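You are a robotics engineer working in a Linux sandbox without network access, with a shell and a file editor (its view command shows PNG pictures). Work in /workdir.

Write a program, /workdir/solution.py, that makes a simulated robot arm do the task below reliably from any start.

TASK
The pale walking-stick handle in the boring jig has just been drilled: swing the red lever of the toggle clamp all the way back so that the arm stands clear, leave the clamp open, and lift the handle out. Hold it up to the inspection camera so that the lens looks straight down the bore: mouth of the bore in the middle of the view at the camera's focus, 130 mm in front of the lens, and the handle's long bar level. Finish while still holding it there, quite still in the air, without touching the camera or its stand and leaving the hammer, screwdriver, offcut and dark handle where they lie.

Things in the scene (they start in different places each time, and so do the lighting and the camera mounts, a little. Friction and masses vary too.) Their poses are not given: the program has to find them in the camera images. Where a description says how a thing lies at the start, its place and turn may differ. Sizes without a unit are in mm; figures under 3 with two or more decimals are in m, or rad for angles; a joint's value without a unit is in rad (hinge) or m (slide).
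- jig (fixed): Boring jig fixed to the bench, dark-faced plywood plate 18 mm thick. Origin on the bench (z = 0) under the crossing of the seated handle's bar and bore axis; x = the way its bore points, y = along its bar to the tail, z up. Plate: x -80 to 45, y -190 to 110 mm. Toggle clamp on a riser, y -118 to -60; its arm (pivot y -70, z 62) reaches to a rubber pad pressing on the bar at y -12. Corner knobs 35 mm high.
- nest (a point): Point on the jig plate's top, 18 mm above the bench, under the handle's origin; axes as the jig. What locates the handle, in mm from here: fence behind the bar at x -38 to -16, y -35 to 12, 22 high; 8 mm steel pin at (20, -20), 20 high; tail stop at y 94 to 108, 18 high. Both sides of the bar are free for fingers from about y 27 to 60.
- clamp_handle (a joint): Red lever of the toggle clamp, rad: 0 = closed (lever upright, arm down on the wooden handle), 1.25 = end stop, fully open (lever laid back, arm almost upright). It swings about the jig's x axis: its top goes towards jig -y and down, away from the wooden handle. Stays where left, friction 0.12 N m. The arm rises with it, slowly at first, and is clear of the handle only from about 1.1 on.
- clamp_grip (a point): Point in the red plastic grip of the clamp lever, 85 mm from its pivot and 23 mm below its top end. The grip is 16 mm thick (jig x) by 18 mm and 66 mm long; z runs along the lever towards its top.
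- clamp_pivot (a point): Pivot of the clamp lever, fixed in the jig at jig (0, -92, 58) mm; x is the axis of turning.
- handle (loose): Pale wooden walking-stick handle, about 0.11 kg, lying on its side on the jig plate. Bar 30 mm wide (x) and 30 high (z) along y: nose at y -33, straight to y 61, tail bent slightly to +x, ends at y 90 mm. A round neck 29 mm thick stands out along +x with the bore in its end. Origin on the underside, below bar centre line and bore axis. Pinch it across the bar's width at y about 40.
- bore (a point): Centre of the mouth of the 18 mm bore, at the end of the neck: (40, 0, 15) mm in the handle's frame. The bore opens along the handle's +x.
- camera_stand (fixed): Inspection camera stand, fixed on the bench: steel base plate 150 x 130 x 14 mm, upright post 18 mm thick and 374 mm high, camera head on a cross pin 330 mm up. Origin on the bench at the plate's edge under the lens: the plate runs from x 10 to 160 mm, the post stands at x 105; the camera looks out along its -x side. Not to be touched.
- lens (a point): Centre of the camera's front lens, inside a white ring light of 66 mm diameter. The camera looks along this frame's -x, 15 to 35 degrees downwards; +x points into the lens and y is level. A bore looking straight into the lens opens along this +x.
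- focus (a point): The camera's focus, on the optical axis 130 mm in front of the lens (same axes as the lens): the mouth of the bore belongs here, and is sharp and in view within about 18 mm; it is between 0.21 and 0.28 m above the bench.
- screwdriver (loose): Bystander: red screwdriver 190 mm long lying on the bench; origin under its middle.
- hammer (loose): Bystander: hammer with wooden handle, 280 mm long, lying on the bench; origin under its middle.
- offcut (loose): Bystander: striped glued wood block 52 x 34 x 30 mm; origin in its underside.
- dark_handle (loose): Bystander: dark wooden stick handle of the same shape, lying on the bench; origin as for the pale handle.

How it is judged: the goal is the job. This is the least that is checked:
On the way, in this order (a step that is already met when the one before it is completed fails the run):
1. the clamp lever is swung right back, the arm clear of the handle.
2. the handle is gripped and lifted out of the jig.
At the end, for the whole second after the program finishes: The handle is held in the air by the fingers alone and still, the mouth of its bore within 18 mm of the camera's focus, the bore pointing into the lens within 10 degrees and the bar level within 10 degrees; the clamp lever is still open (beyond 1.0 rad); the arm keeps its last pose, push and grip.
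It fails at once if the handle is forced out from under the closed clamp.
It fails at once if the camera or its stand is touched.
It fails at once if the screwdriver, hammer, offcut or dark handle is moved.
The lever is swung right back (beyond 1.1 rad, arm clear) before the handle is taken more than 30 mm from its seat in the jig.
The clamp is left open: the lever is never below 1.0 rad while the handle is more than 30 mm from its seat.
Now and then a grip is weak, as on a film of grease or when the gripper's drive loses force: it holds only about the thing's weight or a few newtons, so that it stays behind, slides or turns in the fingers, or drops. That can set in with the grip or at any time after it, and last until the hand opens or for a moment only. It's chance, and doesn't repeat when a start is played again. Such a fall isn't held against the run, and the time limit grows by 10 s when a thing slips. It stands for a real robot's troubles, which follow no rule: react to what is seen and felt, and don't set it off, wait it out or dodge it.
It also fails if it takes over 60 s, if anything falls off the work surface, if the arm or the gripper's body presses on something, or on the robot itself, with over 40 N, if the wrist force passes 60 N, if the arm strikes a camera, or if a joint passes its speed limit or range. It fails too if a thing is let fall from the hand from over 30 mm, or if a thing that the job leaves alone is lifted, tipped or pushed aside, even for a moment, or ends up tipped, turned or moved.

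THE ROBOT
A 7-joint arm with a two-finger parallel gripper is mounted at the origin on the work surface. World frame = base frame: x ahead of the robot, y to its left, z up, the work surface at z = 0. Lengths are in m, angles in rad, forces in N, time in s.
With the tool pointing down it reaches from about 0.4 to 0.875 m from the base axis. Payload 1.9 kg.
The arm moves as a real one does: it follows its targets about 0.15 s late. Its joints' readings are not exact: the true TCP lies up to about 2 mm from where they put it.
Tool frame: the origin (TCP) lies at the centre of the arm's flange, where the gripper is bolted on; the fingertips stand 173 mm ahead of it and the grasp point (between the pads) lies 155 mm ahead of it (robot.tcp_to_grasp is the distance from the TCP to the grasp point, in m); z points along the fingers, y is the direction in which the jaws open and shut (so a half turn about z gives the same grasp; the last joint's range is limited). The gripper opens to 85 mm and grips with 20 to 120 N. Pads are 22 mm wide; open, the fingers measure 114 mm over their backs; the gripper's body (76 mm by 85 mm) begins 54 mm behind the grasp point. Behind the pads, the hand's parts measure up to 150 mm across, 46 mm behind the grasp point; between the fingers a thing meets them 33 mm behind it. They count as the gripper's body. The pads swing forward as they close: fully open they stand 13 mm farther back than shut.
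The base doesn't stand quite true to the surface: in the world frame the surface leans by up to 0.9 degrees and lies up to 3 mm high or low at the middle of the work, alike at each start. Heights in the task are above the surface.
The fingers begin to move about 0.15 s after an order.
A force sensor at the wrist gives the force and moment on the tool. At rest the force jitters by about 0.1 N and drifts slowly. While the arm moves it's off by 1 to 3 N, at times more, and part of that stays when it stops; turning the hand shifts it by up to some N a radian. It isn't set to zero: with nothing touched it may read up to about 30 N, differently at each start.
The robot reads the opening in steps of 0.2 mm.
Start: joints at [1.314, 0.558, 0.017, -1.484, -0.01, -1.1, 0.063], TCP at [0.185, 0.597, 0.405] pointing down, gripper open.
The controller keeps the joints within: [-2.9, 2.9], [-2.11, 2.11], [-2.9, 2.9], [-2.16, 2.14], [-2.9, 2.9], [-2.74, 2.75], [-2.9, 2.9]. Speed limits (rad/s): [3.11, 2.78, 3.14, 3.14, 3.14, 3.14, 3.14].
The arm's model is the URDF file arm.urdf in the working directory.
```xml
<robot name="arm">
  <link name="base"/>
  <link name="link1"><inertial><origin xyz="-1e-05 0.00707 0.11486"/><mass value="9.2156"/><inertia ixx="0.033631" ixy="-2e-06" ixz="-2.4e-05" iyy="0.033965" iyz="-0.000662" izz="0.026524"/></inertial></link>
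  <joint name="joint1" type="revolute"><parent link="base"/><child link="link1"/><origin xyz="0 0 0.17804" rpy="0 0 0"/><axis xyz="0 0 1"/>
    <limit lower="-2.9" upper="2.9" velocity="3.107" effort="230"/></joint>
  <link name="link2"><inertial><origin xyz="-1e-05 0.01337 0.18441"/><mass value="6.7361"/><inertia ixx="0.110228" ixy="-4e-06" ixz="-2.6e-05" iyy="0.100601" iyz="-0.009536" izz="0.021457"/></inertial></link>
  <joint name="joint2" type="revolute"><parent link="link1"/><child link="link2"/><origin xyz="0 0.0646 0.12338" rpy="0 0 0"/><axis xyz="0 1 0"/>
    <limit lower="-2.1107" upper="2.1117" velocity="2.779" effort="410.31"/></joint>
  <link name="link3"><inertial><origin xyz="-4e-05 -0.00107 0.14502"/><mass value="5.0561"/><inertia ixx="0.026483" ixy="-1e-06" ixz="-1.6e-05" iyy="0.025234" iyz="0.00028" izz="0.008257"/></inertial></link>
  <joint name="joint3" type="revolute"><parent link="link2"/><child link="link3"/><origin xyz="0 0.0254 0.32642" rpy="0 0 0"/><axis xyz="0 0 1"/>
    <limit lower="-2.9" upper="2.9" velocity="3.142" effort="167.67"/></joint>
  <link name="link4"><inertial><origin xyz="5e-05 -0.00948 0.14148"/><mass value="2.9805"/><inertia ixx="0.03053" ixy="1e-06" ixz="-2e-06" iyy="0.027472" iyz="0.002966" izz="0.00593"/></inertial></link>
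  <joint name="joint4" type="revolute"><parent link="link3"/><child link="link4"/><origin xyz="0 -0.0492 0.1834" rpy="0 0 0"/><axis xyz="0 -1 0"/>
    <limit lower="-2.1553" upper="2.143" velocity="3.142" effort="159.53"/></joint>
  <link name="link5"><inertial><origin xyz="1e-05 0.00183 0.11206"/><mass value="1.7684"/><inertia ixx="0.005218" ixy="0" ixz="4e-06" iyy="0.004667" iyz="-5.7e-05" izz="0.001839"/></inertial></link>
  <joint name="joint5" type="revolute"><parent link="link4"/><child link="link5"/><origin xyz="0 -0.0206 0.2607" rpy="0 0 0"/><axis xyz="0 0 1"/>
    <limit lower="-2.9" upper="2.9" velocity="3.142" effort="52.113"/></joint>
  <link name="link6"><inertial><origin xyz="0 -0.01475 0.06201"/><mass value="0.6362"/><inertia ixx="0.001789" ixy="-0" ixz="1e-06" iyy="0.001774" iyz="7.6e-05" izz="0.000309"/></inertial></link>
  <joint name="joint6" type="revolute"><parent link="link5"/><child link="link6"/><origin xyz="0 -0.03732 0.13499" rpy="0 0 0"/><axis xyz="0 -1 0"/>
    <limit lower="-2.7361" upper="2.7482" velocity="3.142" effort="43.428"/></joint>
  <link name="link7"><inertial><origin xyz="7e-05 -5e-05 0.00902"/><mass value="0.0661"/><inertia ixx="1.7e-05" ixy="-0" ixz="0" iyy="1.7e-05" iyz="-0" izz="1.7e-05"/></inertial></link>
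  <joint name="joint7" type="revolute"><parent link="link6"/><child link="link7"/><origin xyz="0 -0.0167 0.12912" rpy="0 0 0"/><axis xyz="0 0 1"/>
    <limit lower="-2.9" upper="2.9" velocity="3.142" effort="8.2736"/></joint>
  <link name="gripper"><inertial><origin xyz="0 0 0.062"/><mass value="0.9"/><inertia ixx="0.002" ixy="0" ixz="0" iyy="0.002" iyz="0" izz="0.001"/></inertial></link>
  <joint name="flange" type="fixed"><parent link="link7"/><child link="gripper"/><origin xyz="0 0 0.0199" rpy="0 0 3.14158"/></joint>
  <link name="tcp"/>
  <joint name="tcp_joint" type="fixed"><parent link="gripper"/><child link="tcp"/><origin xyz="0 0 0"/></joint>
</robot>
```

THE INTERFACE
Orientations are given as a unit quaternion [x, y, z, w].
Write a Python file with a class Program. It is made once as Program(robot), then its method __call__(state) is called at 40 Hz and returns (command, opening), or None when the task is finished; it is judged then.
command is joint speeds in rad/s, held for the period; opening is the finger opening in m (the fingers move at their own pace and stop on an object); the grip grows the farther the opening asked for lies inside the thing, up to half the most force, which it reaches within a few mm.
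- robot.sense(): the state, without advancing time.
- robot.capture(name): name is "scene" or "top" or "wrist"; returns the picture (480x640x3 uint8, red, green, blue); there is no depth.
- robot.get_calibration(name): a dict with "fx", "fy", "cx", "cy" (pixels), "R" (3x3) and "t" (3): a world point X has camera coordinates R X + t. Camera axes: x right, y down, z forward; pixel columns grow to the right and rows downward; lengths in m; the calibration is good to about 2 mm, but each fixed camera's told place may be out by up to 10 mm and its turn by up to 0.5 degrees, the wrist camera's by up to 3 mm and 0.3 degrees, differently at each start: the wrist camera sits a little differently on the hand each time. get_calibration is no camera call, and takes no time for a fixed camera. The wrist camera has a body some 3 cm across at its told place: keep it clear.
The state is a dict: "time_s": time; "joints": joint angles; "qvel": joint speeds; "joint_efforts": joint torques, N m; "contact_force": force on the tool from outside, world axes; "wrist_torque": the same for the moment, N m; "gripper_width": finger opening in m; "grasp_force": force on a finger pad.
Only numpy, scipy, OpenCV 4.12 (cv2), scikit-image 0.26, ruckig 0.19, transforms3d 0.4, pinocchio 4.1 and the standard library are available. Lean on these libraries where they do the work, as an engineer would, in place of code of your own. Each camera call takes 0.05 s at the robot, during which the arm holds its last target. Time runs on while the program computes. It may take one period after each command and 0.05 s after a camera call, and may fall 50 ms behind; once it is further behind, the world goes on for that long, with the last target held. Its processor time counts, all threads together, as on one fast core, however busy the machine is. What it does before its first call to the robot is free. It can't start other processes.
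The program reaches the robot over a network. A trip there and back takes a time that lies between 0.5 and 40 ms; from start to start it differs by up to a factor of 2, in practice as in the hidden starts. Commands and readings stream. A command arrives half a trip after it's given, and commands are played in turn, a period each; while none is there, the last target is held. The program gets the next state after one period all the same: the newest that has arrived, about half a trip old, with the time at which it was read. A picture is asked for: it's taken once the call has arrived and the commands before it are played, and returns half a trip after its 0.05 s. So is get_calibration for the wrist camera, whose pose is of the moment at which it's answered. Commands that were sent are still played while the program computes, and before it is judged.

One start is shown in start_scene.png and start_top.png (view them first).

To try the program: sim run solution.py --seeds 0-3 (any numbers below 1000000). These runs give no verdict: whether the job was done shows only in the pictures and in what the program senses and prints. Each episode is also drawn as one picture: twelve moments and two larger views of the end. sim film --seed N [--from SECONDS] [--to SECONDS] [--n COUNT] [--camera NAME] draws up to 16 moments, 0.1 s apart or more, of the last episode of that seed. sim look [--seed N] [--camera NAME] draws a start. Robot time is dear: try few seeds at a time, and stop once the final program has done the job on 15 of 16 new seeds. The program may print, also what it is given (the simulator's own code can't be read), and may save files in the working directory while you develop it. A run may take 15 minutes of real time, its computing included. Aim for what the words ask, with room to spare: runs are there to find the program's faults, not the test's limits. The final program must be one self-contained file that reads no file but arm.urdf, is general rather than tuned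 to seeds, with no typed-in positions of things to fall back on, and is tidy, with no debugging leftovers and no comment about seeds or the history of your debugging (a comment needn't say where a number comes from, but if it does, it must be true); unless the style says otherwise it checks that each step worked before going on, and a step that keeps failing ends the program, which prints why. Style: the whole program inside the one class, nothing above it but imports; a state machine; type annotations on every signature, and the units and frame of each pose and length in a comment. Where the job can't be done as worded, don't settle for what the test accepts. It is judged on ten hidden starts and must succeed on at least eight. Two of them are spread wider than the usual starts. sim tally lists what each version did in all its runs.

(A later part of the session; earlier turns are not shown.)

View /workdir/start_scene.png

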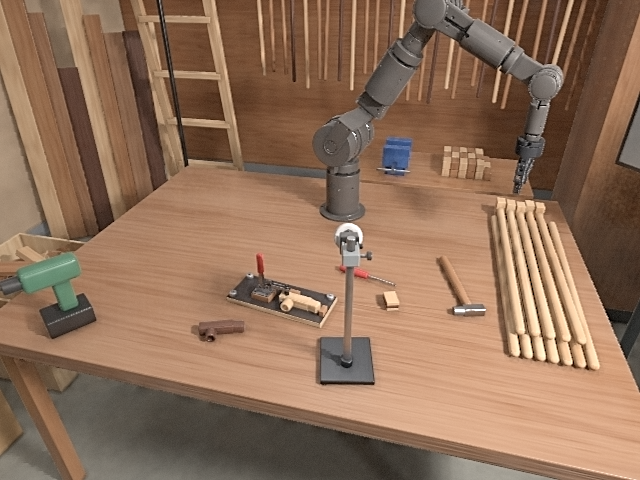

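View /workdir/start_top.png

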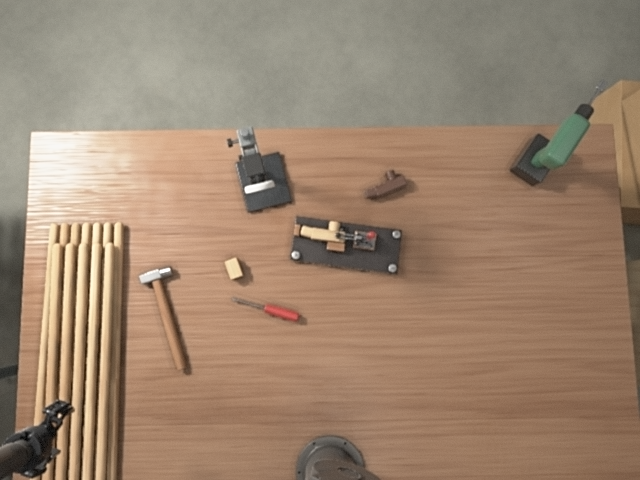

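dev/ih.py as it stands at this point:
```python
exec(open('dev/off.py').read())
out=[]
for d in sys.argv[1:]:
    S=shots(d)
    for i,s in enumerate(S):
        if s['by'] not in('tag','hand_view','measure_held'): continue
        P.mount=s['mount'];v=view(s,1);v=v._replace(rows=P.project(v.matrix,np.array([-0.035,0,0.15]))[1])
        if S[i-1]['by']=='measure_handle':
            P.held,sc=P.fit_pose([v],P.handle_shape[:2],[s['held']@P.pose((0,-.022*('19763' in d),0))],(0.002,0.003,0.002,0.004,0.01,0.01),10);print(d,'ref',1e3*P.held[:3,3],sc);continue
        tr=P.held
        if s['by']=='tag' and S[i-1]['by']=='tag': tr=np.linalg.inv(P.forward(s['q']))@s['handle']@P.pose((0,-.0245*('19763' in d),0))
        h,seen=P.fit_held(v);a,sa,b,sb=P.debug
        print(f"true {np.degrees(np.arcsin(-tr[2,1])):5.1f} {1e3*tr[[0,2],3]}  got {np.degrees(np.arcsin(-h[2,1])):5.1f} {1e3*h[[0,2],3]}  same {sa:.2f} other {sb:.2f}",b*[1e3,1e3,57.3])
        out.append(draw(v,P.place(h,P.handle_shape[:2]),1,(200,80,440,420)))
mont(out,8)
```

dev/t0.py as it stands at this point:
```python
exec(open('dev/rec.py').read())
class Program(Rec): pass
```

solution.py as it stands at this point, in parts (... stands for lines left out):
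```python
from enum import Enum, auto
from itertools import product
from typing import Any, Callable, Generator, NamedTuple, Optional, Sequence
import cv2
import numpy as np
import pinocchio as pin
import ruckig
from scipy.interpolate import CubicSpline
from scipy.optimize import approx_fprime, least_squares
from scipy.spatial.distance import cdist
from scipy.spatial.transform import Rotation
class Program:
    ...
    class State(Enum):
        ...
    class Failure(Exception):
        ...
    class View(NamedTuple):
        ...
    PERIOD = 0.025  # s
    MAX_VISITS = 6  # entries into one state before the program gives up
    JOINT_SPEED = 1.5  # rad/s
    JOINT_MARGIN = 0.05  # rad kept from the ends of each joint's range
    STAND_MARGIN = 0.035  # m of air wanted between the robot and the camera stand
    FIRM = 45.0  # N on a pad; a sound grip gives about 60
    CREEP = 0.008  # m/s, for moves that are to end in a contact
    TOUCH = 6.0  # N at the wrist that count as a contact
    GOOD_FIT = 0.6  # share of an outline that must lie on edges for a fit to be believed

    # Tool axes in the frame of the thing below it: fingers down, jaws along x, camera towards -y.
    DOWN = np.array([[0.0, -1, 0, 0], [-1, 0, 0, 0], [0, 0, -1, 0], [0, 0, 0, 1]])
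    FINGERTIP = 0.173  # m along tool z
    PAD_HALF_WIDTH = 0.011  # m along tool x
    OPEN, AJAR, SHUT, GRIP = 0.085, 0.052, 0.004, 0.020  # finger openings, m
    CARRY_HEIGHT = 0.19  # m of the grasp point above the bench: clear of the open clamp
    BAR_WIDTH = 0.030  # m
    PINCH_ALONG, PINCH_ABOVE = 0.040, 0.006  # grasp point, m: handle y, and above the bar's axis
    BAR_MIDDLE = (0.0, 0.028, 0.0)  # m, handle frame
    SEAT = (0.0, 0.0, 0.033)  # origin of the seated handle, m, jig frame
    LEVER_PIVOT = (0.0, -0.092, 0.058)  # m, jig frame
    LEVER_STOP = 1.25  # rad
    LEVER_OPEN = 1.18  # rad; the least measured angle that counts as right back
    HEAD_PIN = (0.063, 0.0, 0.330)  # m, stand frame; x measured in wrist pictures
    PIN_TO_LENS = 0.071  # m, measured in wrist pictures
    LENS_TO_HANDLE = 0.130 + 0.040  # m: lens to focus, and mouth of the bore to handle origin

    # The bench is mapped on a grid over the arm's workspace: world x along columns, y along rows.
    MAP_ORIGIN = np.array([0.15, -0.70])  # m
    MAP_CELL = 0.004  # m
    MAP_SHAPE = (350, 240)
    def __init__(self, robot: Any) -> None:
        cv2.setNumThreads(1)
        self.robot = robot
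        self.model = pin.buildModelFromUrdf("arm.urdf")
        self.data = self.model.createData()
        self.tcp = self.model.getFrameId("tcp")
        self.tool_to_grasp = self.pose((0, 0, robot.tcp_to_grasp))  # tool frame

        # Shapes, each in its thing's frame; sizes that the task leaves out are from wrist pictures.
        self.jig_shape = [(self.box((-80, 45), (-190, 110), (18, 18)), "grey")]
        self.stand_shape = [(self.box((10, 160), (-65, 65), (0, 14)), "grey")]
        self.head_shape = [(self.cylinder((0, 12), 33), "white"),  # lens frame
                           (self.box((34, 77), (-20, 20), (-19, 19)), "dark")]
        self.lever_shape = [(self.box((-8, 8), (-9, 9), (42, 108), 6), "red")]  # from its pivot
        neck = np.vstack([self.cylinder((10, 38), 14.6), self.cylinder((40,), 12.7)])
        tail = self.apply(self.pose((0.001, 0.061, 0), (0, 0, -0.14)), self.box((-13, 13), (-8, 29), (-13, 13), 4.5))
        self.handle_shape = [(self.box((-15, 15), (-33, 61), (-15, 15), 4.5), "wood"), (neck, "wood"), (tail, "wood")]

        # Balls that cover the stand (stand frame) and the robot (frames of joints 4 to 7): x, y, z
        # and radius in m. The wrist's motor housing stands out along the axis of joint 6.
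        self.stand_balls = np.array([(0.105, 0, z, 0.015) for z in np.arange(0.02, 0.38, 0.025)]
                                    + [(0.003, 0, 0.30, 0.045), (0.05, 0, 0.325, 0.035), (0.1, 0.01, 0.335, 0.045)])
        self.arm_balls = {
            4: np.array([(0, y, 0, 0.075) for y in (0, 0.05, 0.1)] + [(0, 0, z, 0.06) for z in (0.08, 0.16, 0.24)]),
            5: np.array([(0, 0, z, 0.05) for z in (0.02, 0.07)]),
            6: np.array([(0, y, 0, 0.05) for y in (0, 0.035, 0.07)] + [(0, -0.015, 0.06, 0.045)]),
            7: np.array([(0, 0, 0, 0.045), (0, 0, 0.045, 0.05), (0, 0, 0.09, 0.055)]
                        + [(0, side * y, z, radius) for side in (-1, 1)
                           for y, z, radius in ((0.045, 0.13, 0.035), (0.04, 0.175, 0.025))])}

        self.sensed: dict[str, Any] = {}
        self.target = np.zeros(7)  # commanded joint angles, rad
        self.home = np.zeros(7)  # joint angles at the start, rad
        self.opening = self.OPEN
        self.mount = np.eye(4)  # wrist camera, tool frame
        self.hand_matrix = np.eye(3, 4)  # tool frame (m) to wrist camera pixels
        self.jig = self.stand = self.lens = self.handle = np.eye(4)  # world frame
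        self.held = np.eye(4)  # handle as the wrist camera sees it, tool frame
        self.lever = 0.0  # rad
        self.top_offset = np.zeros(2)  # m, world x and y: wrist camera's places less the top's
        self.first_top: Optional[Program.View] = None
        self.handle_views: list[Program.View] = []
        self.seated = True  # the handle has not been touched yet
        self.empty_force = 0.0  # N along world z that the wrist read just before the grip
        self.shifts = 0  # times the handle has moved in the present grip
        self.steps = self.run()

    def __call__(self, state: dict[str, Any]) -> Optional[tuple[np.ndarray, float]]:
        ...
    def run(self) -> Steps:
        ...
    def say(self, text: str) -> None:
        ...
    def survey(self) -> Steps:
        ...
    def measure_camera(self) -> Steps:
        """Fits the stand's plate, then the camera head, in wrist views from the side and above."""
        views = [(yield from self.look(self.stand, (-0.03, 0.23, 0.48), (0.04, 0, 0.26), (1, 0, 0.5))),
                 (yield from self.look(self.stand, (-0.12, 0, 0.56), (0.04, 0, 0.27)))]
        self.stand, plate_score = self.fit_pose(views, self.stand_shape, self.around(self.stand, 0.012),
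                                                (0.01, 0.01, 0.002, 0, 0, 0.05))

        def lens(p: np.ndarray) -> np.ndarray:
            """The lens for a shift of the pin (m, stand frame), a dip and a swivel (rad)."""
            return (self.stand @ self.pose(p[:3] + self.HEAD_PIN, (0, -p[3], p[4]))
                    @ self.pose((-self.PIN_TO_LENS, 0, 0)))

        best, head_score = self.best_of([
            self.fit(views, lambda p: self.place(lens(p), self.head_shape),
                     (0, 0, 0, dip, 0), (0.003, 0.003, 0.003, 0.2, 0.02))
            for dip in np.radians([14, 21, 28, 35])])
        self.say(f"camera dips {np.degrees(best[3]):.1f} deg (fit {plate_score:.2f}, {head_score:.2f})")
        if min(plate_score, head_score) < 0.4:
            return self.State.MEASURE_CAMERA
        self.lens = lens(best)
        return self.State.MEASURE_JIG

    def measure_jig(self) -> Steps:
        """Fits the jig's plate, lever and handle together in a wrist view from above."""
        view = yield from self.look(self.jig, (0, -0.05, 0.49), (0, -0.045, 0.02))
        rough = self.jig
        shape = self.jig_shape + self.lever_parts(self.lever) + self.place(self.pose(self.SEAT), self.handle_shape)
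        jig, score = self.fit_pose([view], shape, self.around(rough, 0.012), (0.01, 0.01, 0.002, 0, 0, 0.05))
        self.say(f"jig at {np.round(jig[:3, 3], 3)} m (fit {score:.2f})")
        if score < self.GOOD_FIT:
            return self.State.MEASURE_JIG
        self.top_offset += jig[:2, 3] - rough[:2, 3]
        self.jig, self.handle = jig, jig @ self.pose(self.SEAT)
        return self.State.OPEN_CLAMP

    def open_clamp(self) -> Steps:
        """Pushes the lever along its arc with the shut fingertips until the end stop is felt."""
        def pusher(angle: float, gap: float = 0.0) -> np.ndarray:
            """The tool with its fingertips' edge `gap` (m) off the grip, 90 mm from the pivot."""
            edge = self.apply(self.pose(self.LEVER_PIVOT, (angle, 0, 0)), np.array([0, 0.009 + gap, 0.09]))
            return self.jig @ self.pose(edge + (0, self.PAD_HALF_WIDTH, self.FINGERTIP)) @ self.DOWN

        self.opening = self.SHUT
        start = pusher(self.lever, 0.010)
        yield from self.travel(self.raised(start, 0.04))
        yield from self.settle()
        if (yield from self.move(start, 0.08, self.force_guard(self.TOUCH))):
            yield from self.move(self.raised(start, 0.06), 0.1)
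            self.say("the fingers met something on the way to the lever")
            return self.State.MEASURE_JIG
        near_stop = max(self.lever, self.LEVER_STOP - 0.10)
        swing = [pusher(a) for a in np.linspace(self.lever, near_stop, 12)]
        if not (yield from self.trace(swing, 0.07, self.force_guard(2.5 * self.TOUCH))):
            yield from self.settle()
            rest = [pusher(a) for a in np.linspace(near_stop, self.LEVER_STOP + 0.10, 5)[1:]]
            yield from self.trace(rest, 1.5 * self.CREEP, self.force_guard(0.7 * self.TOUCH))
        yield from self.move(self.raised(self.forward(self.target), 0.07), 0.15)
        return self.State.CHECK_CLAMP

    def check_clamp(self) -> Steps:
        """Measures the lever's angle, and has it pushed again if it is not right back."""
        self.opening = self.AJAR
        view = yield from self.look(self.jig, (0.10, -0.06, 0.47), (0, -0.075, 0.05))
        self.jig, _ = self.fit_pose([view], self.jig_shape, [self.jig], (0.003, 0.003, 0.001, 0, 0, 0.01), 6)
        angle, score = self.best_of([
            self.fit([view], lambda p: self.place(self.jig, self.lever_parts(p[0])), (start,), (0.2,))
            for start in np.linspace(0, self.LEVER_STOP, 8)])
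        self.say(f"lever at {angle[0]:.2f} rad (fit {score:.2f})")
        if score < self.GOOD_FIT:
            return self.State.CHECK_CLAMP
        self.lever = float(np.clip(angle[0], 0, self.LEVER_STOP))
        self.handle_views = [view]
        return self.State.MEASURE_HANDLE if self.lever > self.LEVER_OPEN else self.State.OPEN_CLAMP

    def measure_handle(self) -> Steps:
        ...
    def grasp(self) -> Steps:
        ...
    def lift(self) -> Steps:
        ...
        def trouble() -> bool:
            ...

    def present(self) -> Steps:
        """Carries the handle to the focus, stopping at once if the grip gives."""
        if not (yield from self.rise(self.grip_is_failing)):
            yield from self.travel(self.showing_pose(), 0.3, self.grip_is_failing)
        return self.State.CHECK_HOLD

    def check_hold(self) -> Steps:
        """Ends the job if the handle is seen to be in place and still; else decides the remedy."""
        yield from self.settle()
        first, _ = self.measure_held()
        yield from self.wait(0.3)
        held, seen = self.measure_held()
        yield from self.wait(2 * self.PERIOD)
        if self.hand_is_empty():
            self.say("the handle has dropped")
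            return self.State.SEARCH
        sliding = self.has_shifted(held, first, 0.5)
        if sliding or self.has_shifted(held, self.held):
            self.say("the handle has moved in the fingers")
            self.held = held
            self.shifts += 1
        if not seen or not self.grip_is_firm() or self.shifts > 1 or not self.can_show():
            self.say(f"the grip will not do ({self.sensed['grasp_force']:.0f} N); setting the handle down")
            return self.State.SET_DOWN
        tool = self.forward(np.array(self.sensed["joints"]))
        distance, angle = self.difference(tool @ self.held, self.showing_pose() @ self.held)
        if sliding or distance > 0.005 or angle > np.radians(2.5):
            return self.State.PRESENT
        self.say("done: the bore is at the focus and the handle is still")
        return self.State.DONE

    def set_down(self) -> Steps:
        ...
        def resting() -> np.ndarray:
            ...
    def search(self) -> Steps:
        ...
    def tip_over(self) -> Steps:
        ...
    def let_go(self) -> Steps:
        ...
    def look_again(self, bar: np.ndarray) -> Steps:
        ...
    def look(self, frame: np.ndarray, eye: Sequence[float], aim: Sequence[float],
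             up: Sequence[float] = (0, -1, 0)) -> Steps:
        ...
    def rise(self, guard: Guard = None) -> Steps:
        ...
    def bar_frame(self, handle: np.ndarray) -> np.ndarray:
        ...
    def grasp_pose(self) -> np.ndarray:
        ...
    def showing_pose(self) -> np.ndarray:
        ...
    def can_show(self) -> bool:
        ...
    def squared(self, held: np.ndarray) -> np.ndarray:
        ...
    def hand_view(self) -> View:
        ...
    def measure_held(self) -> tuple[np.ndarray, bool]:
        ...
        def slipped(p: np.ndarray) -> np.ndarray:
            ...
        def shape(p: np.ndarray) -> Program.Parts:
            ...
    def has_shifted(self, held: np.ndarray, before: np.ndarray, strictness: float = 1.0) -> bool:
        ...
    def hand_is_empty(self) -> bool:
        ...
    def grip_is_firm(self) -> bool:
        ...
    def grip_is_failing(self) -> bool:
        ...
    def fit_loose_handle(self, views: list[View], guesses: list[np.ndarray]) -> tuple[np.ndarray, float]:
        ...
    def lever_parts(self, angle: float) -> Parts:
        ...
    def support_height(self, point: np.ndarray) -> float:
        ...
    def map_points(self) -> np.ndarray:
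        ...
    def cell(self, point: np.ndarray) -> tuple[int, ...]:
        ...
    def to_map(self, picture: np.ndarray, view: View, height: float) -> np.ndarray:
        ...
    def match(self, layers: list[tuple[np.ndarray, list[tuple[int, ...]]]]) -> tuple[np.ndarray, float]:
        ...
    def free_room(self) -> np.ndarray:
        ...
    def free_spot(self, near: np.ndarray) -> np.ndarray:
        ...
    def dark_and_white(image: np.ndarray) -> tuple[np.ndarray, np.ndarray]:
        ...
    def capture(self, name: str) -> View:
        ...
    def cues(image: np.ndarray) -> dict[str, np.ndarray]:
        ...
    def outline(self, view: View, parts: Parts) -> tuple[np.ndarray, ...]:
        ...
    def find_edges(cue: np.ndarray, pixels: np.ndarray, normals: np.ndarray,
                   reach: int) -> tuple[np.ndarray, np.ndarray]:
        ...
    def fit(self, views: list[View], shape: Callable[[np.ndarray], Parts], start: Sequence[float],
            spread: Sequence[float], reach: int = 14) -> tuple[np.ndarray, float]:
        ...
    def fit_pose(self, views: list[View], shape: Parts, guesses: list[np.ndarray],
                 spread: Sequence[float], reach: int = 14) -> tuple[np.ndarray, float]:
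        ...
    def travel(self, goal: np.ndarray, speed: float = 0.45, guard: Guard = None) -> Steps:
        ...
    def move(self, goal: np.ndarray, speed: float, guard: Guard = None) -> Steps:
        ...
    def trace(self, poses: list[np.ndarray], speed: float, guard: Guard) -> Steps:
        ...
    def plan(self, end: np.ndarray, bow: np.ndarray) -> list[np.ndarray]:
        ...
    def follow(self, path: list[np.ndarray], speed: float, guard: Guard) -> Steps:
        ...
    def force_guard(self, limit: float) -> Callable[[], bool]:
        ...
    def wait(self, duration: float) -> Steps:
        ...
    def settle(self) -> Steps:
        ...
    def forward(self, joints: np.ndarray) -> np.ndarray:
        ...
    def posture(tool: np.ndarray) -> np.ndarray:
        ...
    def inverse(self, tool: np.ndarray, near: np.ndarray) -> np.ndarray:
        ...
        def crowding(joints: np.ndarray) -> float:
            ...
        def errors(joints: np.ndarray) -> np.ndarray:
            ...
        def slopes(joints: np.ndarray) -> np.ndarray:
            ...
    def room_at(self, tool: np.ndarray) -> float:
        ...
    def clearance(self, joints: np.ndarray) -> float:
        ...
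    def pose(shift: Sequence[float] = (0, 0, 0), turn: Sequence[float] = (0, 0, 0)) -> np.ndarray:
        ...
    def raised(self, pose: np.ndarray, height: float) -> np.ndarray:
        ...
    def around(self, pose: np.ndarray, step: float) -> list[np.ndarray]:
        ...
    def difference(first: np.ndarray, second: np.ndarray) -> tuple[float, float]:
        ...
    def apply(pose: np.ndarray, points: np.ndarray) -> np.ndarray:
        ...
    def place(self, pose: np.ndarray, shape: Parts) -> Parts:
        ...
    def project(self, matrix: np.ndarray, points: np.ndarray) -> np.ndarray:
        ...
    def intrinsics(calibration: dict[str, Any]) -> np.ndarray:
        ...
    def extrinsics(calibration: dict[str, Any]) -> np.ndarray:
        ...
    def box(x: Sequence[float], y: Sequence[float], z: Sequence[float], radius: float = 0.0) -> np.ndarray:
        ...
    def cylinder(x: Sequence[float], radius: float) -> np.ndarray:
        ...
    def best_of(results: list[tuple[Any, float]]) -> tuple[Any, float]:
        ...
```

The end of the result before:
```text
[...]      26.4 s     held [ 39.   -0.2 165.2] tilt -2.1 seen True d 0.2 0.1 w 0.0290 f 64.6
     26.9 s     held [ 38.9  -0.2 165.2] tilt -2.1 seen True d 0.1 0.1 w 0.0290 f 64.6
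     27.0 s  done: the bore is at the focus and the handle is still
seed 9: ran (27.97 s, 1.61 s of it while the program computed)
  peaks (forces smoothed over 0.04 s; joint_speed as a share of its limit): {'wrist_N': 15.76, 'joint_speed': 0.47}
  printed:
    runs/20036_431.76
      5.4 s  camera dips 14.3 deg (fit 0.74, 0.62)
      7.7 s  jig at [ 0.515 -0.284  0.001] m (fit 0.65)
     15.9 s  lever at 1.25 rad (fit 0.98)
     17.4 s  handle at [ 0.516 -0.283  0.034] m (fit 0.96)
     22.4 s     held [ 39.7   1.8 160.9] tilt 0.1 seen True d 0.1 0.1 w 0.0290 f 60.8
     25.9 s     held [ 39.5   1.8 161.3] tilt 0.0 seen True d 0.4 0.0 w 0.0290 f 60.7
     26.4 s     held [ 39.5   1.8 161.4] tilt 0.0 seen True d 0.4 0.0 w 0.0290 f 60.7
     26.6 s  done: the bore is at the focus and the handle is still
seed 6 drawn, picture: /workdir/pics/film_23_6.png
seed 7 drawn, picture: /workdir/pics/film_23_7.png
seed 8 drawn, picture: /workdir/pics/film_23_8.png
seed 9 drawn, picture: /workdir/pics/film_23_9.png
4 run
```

```bash
cd /workdir; sed -i "s/^    M=s\['matrix'\].*/    M=s['matrix']/" dev/off.py; cat > dev/ver.py <<'E'
exec(open('dev/off.py').read())
out=[]
for d in sys.argv[1:]:
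    S=shots(d)
    if S[-1]['by']!='check_hold': continue
    V=[view(s) for s in S[-2:]];s=S[-1];lens=s['lens'];row=[];res=[]
    ideal=lens@P.pose((-.17,0,0));cur=P.forward(s['q'])@s['held']
    if cur[2,2]<0: ideal=ideal@P.pose(turn=(np.pi,0,0))
    for v in V:
        # shift the picture so that the camera head lines up, then see where the handle is against the ideal pose
        def sh(T,shape,cam,sp):
            def f(p): return P.place(P.pose(p[0]*cam[0]+p[1]*cam[1])@T,shape)
            return P.best_of([P.fit([v],f,st,(sp,sp),4) for st in [(a,b) for a in(-sp,0,sp) for b in(-sp,0,sp)]])
        z=v.matrix[2,:3];x=np.cross(v.matrix[1,:3],z);x/=np.linalg.norm(x);cam=(x,np.cross(z,x))
        a,sa=sh(lens,P.head_shape,cam,.012);off=P.pose(a[0]*cam[0]+a[1]*cam[1])
        b,sb=sh(off@ideal,P.handle_shape,cam,.006);res.append(f"{1e3*b} ({sa:.2f},{sb:.2f})")
        c=P.project(v.matrix,(lens@P.pose((-.07,0,0)))[:3,3]).astype(int)
        row.append(draw(v,P.place(off@lens,P.head_shape)+P.place(off@ideal,P.handle_shape),3,(c[0]-65,c[1]-65,c[0]+65,c[1]+65)))
    print(d,'handle off ideal, mm across the view: scene',res[0],'top',res[1]);out+=row
mont(out,4 if len(out)<=8 else 6)
E
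python dev/ver.py runs/2003*; python - <<'E'
exec(open('dev/off.py').read())
S=shots('runs/20036_431.76');s=S[-1]
o=[draw(view(S[i]),P.place(s['lens'],P.head_shape)+P.place(s['stand'],P.stand_shape),2,(110,0,480,300)) for i in(2,3)]
o+=[draw(view(S[4]),P.place(S[5]['jig'],P.jig_shape),2,(110,0,480,300)),draw(view(S[5]),P.place(s['jig'],P.lever_parts(1.25)+P.place(P.pose(P.SEAT),P.handle_shape)),2,(110,0,480,300))]
mont(o,2,'m2.png')
E
```

View /workdir/m1.png

View /workdir/m2.png

```text
runs/20036_408.98 handle off ideal, mm across the view: scene [ 1.47 -3.17] (0.78,0.80) top [ 2.05 -1.12] (0.69,0.89)
runs/20036_431.76 handle off ideal, mm across the view: scene [-1.16 -1.24] (0.81,0.95) top [ 2.37 -2.69] (0.87,0.88)
runs/20037_414.07 handle off ideal, mm across the view: scene [-5.76 -0.29] (0.73,0.88) top [-0.58 -1.35] (0.78,0.69)
runs/20037_415.39 handle off ideal, mm across the view: scene [-6.21 -1.46] (0.82,0.81) top [3.77 0.07] (0.69,0.91)
```

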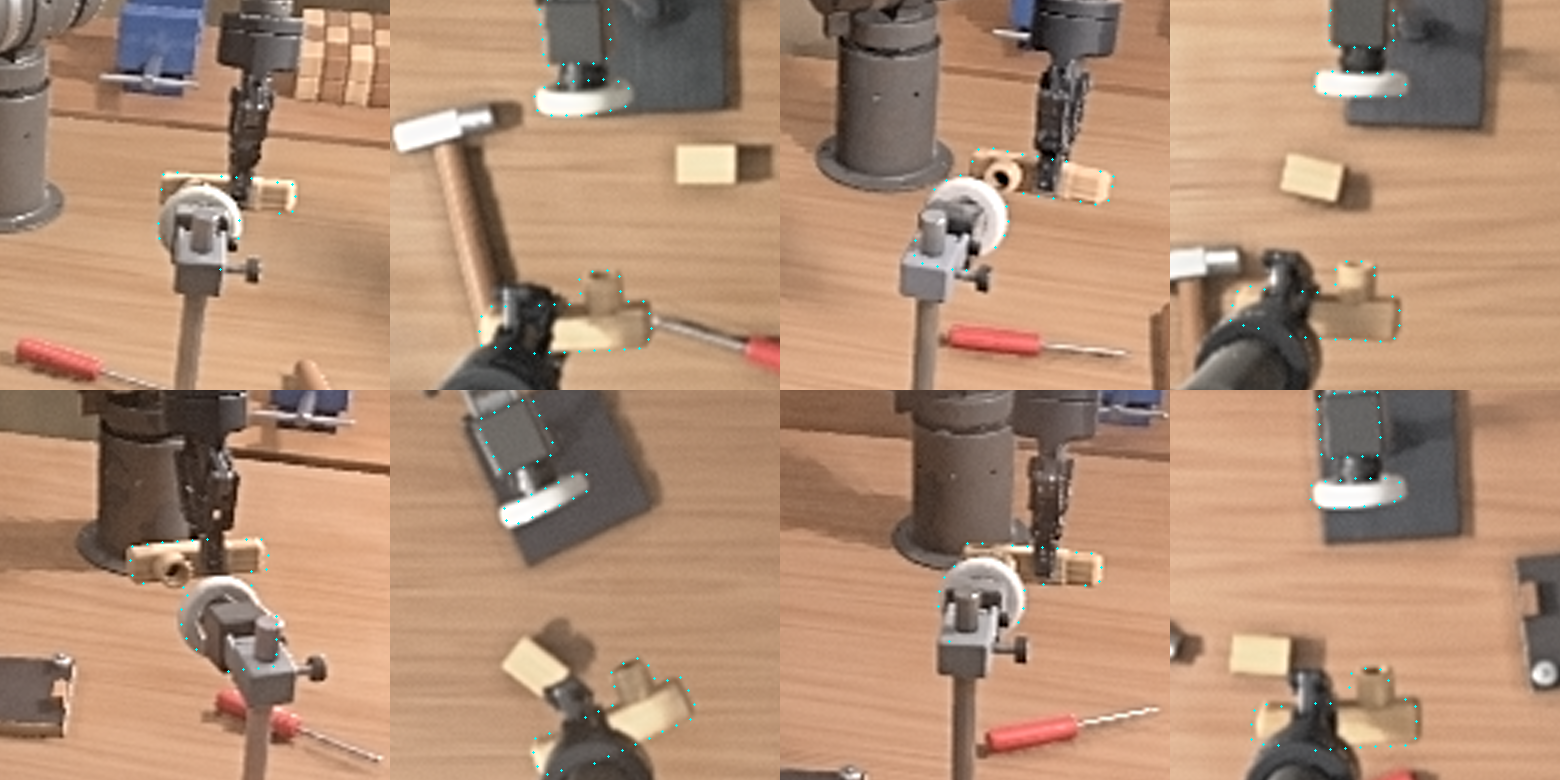

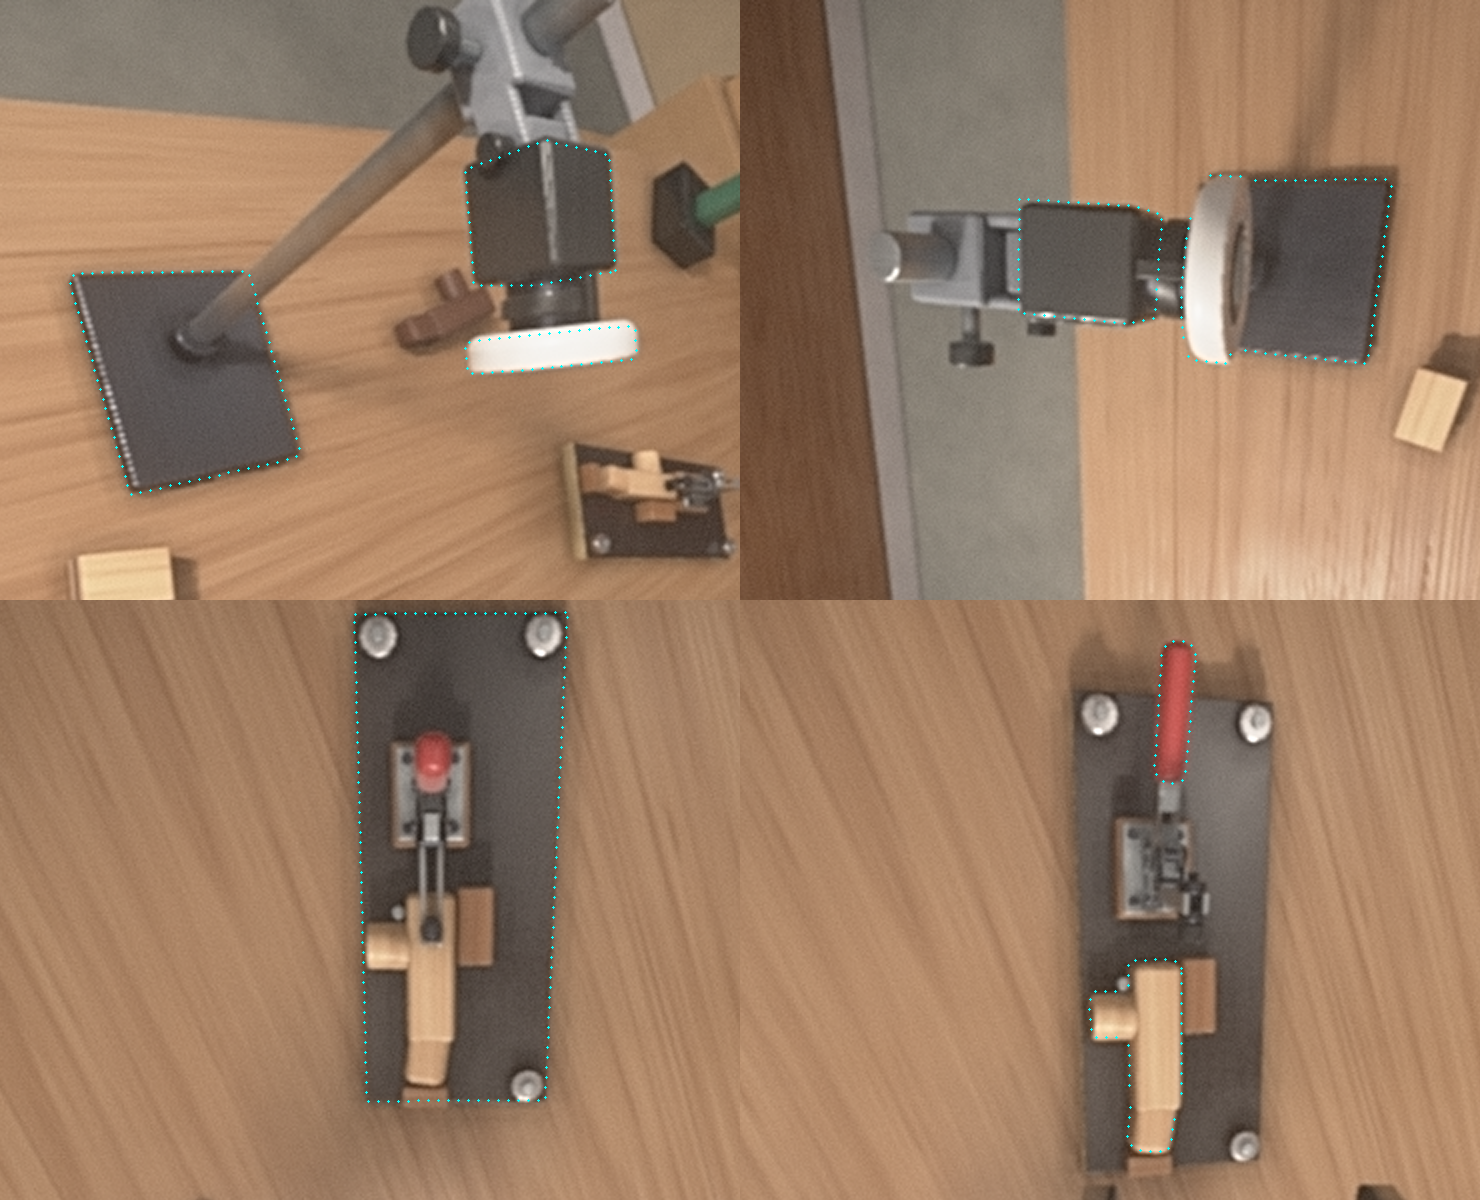

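```bash
cd /workdir; python - <<'E'
exec(open('dev/ed.py').read())
rep("(0, -0.05, 0.49), (0, -0.045, 0.02))","(0, -0.05, 0.49), (0, -0.06, 0.02))")
rep('''        if score < self.GOOD_FIT:
            return self.State.MEASURE_JIG
        self.top_offset += jig[:2, 3] - rough[:2, 3]
        self.jig, self.handle = jig, jig @ self.pose(self.SEAT)
        return self.State.OPEN_CLAMP
''','''        self.top_offset += jig[:2, 3] - self.jig[:2, 3]
        self.jig, self.handle = jig, jig @ self.pose(self.SEAT)
        return self.State.OPEN_CLAMP if score > self.FAIR_FIT else self.State.MEASURE_JIG
''')
rep("        rough = self.jig\n","")
rep("self.around(rough, 0.012)","self.around(self.jig, 0.012)")
rep("head_score) < 0.4:","head_score) < self.FAIR_FIT:")
rep('''    GOOD_FIT = 0.6  # share of an outline that must lie on edges for a fit to be believed
''','''    GOOD_FIT = 0.6  # share of an outline that must lie on edges for a fit to be believed
    FAIR_FIT = 0.45  # the same for the jig and the stand, whose outlines are partly hidden
''')
rep('''        if not (yield from self.trace(swing, 0.07, self.force_guard(2.5 * self.TOUCH))):
''','''        self.stop_felt = False
        if not (yield from self.trace(swing, 0.07, self.force_guard(2.5 * self.TOUCH))):
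''')
rep("            yield from self.trace(rest,","            self.stop_felt = yield from self.trace(rest,")
rep('''        return self.State.MEASURE_HANDLE if self.lever > self.LEVER_OPEN else self.State.OPEN_CLAMP
''','''        right_back = self.lever > self.LEVER_STOP - (0.11 if self.stop_felt else 0.04)
        return self.State.MEASURE_HANDLE if right_back else self.State.OPEN_CLAMP
''')
rep('''    LEVER_OPEN = 1.18  # rad; the least measured angle that counts as right back
''','')
rep('''        self.lever = 0.0  # rad
''','''        self.lever = 0.0  # rad
        self.stop_felt = False  # the last push ended against the lever's end stop
''')
rep('''rad (fit {score:.2f})")''','''rad (fit {score:.2f}), end stop {'felt' if self.stop_felt else 'not felt'}")''')
save()
E
cat > dev/inj.py <<'E'
exec(open('dev/rec.py').read())
class Inj(Rec):
    t0=None; over=False
    def present(s):
        if s.t0 is None: s.t0=s.sensed['time_s']+s.DELAY
        return (yield from super().present())
    def __call__(s,st):
        r=super().__call__(st)
        if r and s.t0 and not s.over and st['time_s']>s.t0:
            if r[1]>.03 or st['time_s']>s.t0+s.LEN: s.over=True
            else: return r[0],s.OPENING
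        return r
E
mk(){ printf "exec(open('dev/inj.py').read())\nclass Program(Inj): DELAY=$2; LEN=$3; OPENING=$4\n" > dev/$1.py; }
mk iA 1.3 99 0.0298; mk iB 2.3 0.3 0.034; mk iC 0.2 0.3 0.034
sim run dev/iA.py --seeds 1; sim run dev/iB.py --seeds 2;  sim run dev/iC.py --seeds 4
```

```text
seed 1: ran (48.12 s, 2.14 s of it while the program computed)
  peaks (forces smoothed over 0.04 s; joint_speed as a share of its limit): {'wrist_N': 27.19, 'joint_speed': 0.46}
  printed:
    runs/20110_433.10
      4.9 s  camera dips 14.3 deg (fit 0.65, 0.55)
      6.6 s  jig at [ 0.558 -0.026  0.001] m (fit 0.74)
     14.9 s  lever at 1.33 rad (fit 1.00), end stop felt
     16.4 s  handle at [ 0.559 -0.027  0.034] m (fit 0.99)
     21.3 s     held [ 41.   -0.7 160.8] tilt 0.1 seen True d 0.1 0.1 w 0.0290 f 60.1
     23.7 s     held [ 40.9  -0.7 161. ] tilt 0.0 seen True d 0.2 0.0 w 0.0299 f 17.7
     24.1 s     held [ 40.9  -0.7 161. ] tilt 0.0 seen True d 0.2 0.0 w 0.0299 f 17.7
     24.3 s  the grip will not do (18 N); setting the handle down
     28.0 s     held [ 40.8  -0.7 161. ] tilt 0.0 seen True d 0.2 0.0 w 0.0299 f 17.7
     36.1 s  handle at [ 0.384 -0.322  0.017] m (fit 0.83)
     42.5 s     held [ 40.   -0.5 160. ] tilt 0.1 seen True d 0.2 0.1 w 0.0292 f 59.6
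     46.1 s     held [ 40.1  -0.5 160.2] tilt 0.1 seen True d 0.3 0.0 w 0.0292 f 59.7
     46.5 s     held [ 40.1  -0.5 160.2] tilt 0.1 seen True d 0.3 0.0 w 0.0292 f 59.7
     46.7 s  done: the bore is at the focus and the handle is still
seed 1 drawn, picture: /workdir/pics/film_24_1.png
1 run
seed 2: stopped at 60.00 s: out of time (60.0 s, 4.03 s of it while the program computed)
  peaks (forces smoothed over 0.04 s; joint_speed as a share of its limit): {'wrist_N': 17.51, 'joint_speed': 0.47}
  printed:
    runs/20150_416.26
      5.3 s  camera dips 23.5 deg (fit 0.64, 0.72)
      7.1 s  jig at [ 0.418 -0.115  0.001] m (fit 0.89)
     15.3 s  lever at 1.24 rad (fit 1.00), end stop felt
     16.9 s  handle at [ 0.419 -0.115  0.035] m (fit 0.98)
     21.9 s     held [ 40.3   1.  161. ] tilt 0.0 seen True d 0.1 0.0 w 0.0290 f 61.0
     24.8 s     held [ 40.3   1.  160.9] tilt 0.0 seen False d 0.0 0.0 w 0.0245 f 0.0
     25.2 s     held [ 40.3   1.  160.9] tilt 0.0 seen False d 0.0 0.0 w 0.0201 f 0.0
     25.4 s  the handle has dropped
     31.8 s  handle at [0.528 0.158 0.014] m (fit 0.91)
     45.4 s  handle at [0.459 0.174 0.016] m (fit 0.87)
     59.1 s  handle at [0.512 0.133 0.014] m (fit 0.90)
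seed 2 drawn, picture: /workdir/pics/film_25_2.png
1 run
seed 4: ran (42.58 s, 2.51 s of it while the program computed)
  peaks (forces smoothed over 0.04 s; joint_speed as a share of its limit): {'wrist_N': 14.37, 'joint_speed': 0.45}
  printed:
    runs/20204_426.13
      5.0 s  camera dips 23.0 deg (fit 0.66, 0.71)
      6.9 s  jig at [ 0.569 -0.207 -0.001] m (fit 0.78)
     15.1 s  lever at 1.21 rad (fit 1.00), end stop felt
     16.6 s  handle at [ 0.569 -0.207  0.033] m (fit 0.91)
     21.6 s     held [ 40.6   1.  161.7] tilt 0.1 seen True d 0.1 0.0 w 0.0292 f 59.8
     22.7 s     held [ 40.5   1.  161.8] tilt 0.0 seen False d 0.0 0.0 w 0.0201 f 0.0
     23.1 s     held [ 40.5   1.  161.8] tilt 0.0 seen False d 0.0 0.0 w 0.0201 f 0.0
     23.3 s  the handle has dropped
     31.2 s  handle at [ 0.569 -0.208  0.033] m (fit 0.94)
     37.7 s     held [ 40.6   1.1 161.8] tilt 0.1 seen True d 0.1 0.1 w 0.0292 f 59.8
     40.6 s     held [ 40.4   1.1 162.2] tilt -0.0 seen True d 0.4 0.0 w 0.0292 f 59.9
     41.0 s     held [ 40.4   1.1 162.2] tilt -0.0 seen True d 0.4 0.0 w 0.0292 f 59.9
     41.2 s  done: the bore is at the focus and the handle is still
seed 4 drawn, picture: /workdir/pics/film_26_4.png
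1 run
```

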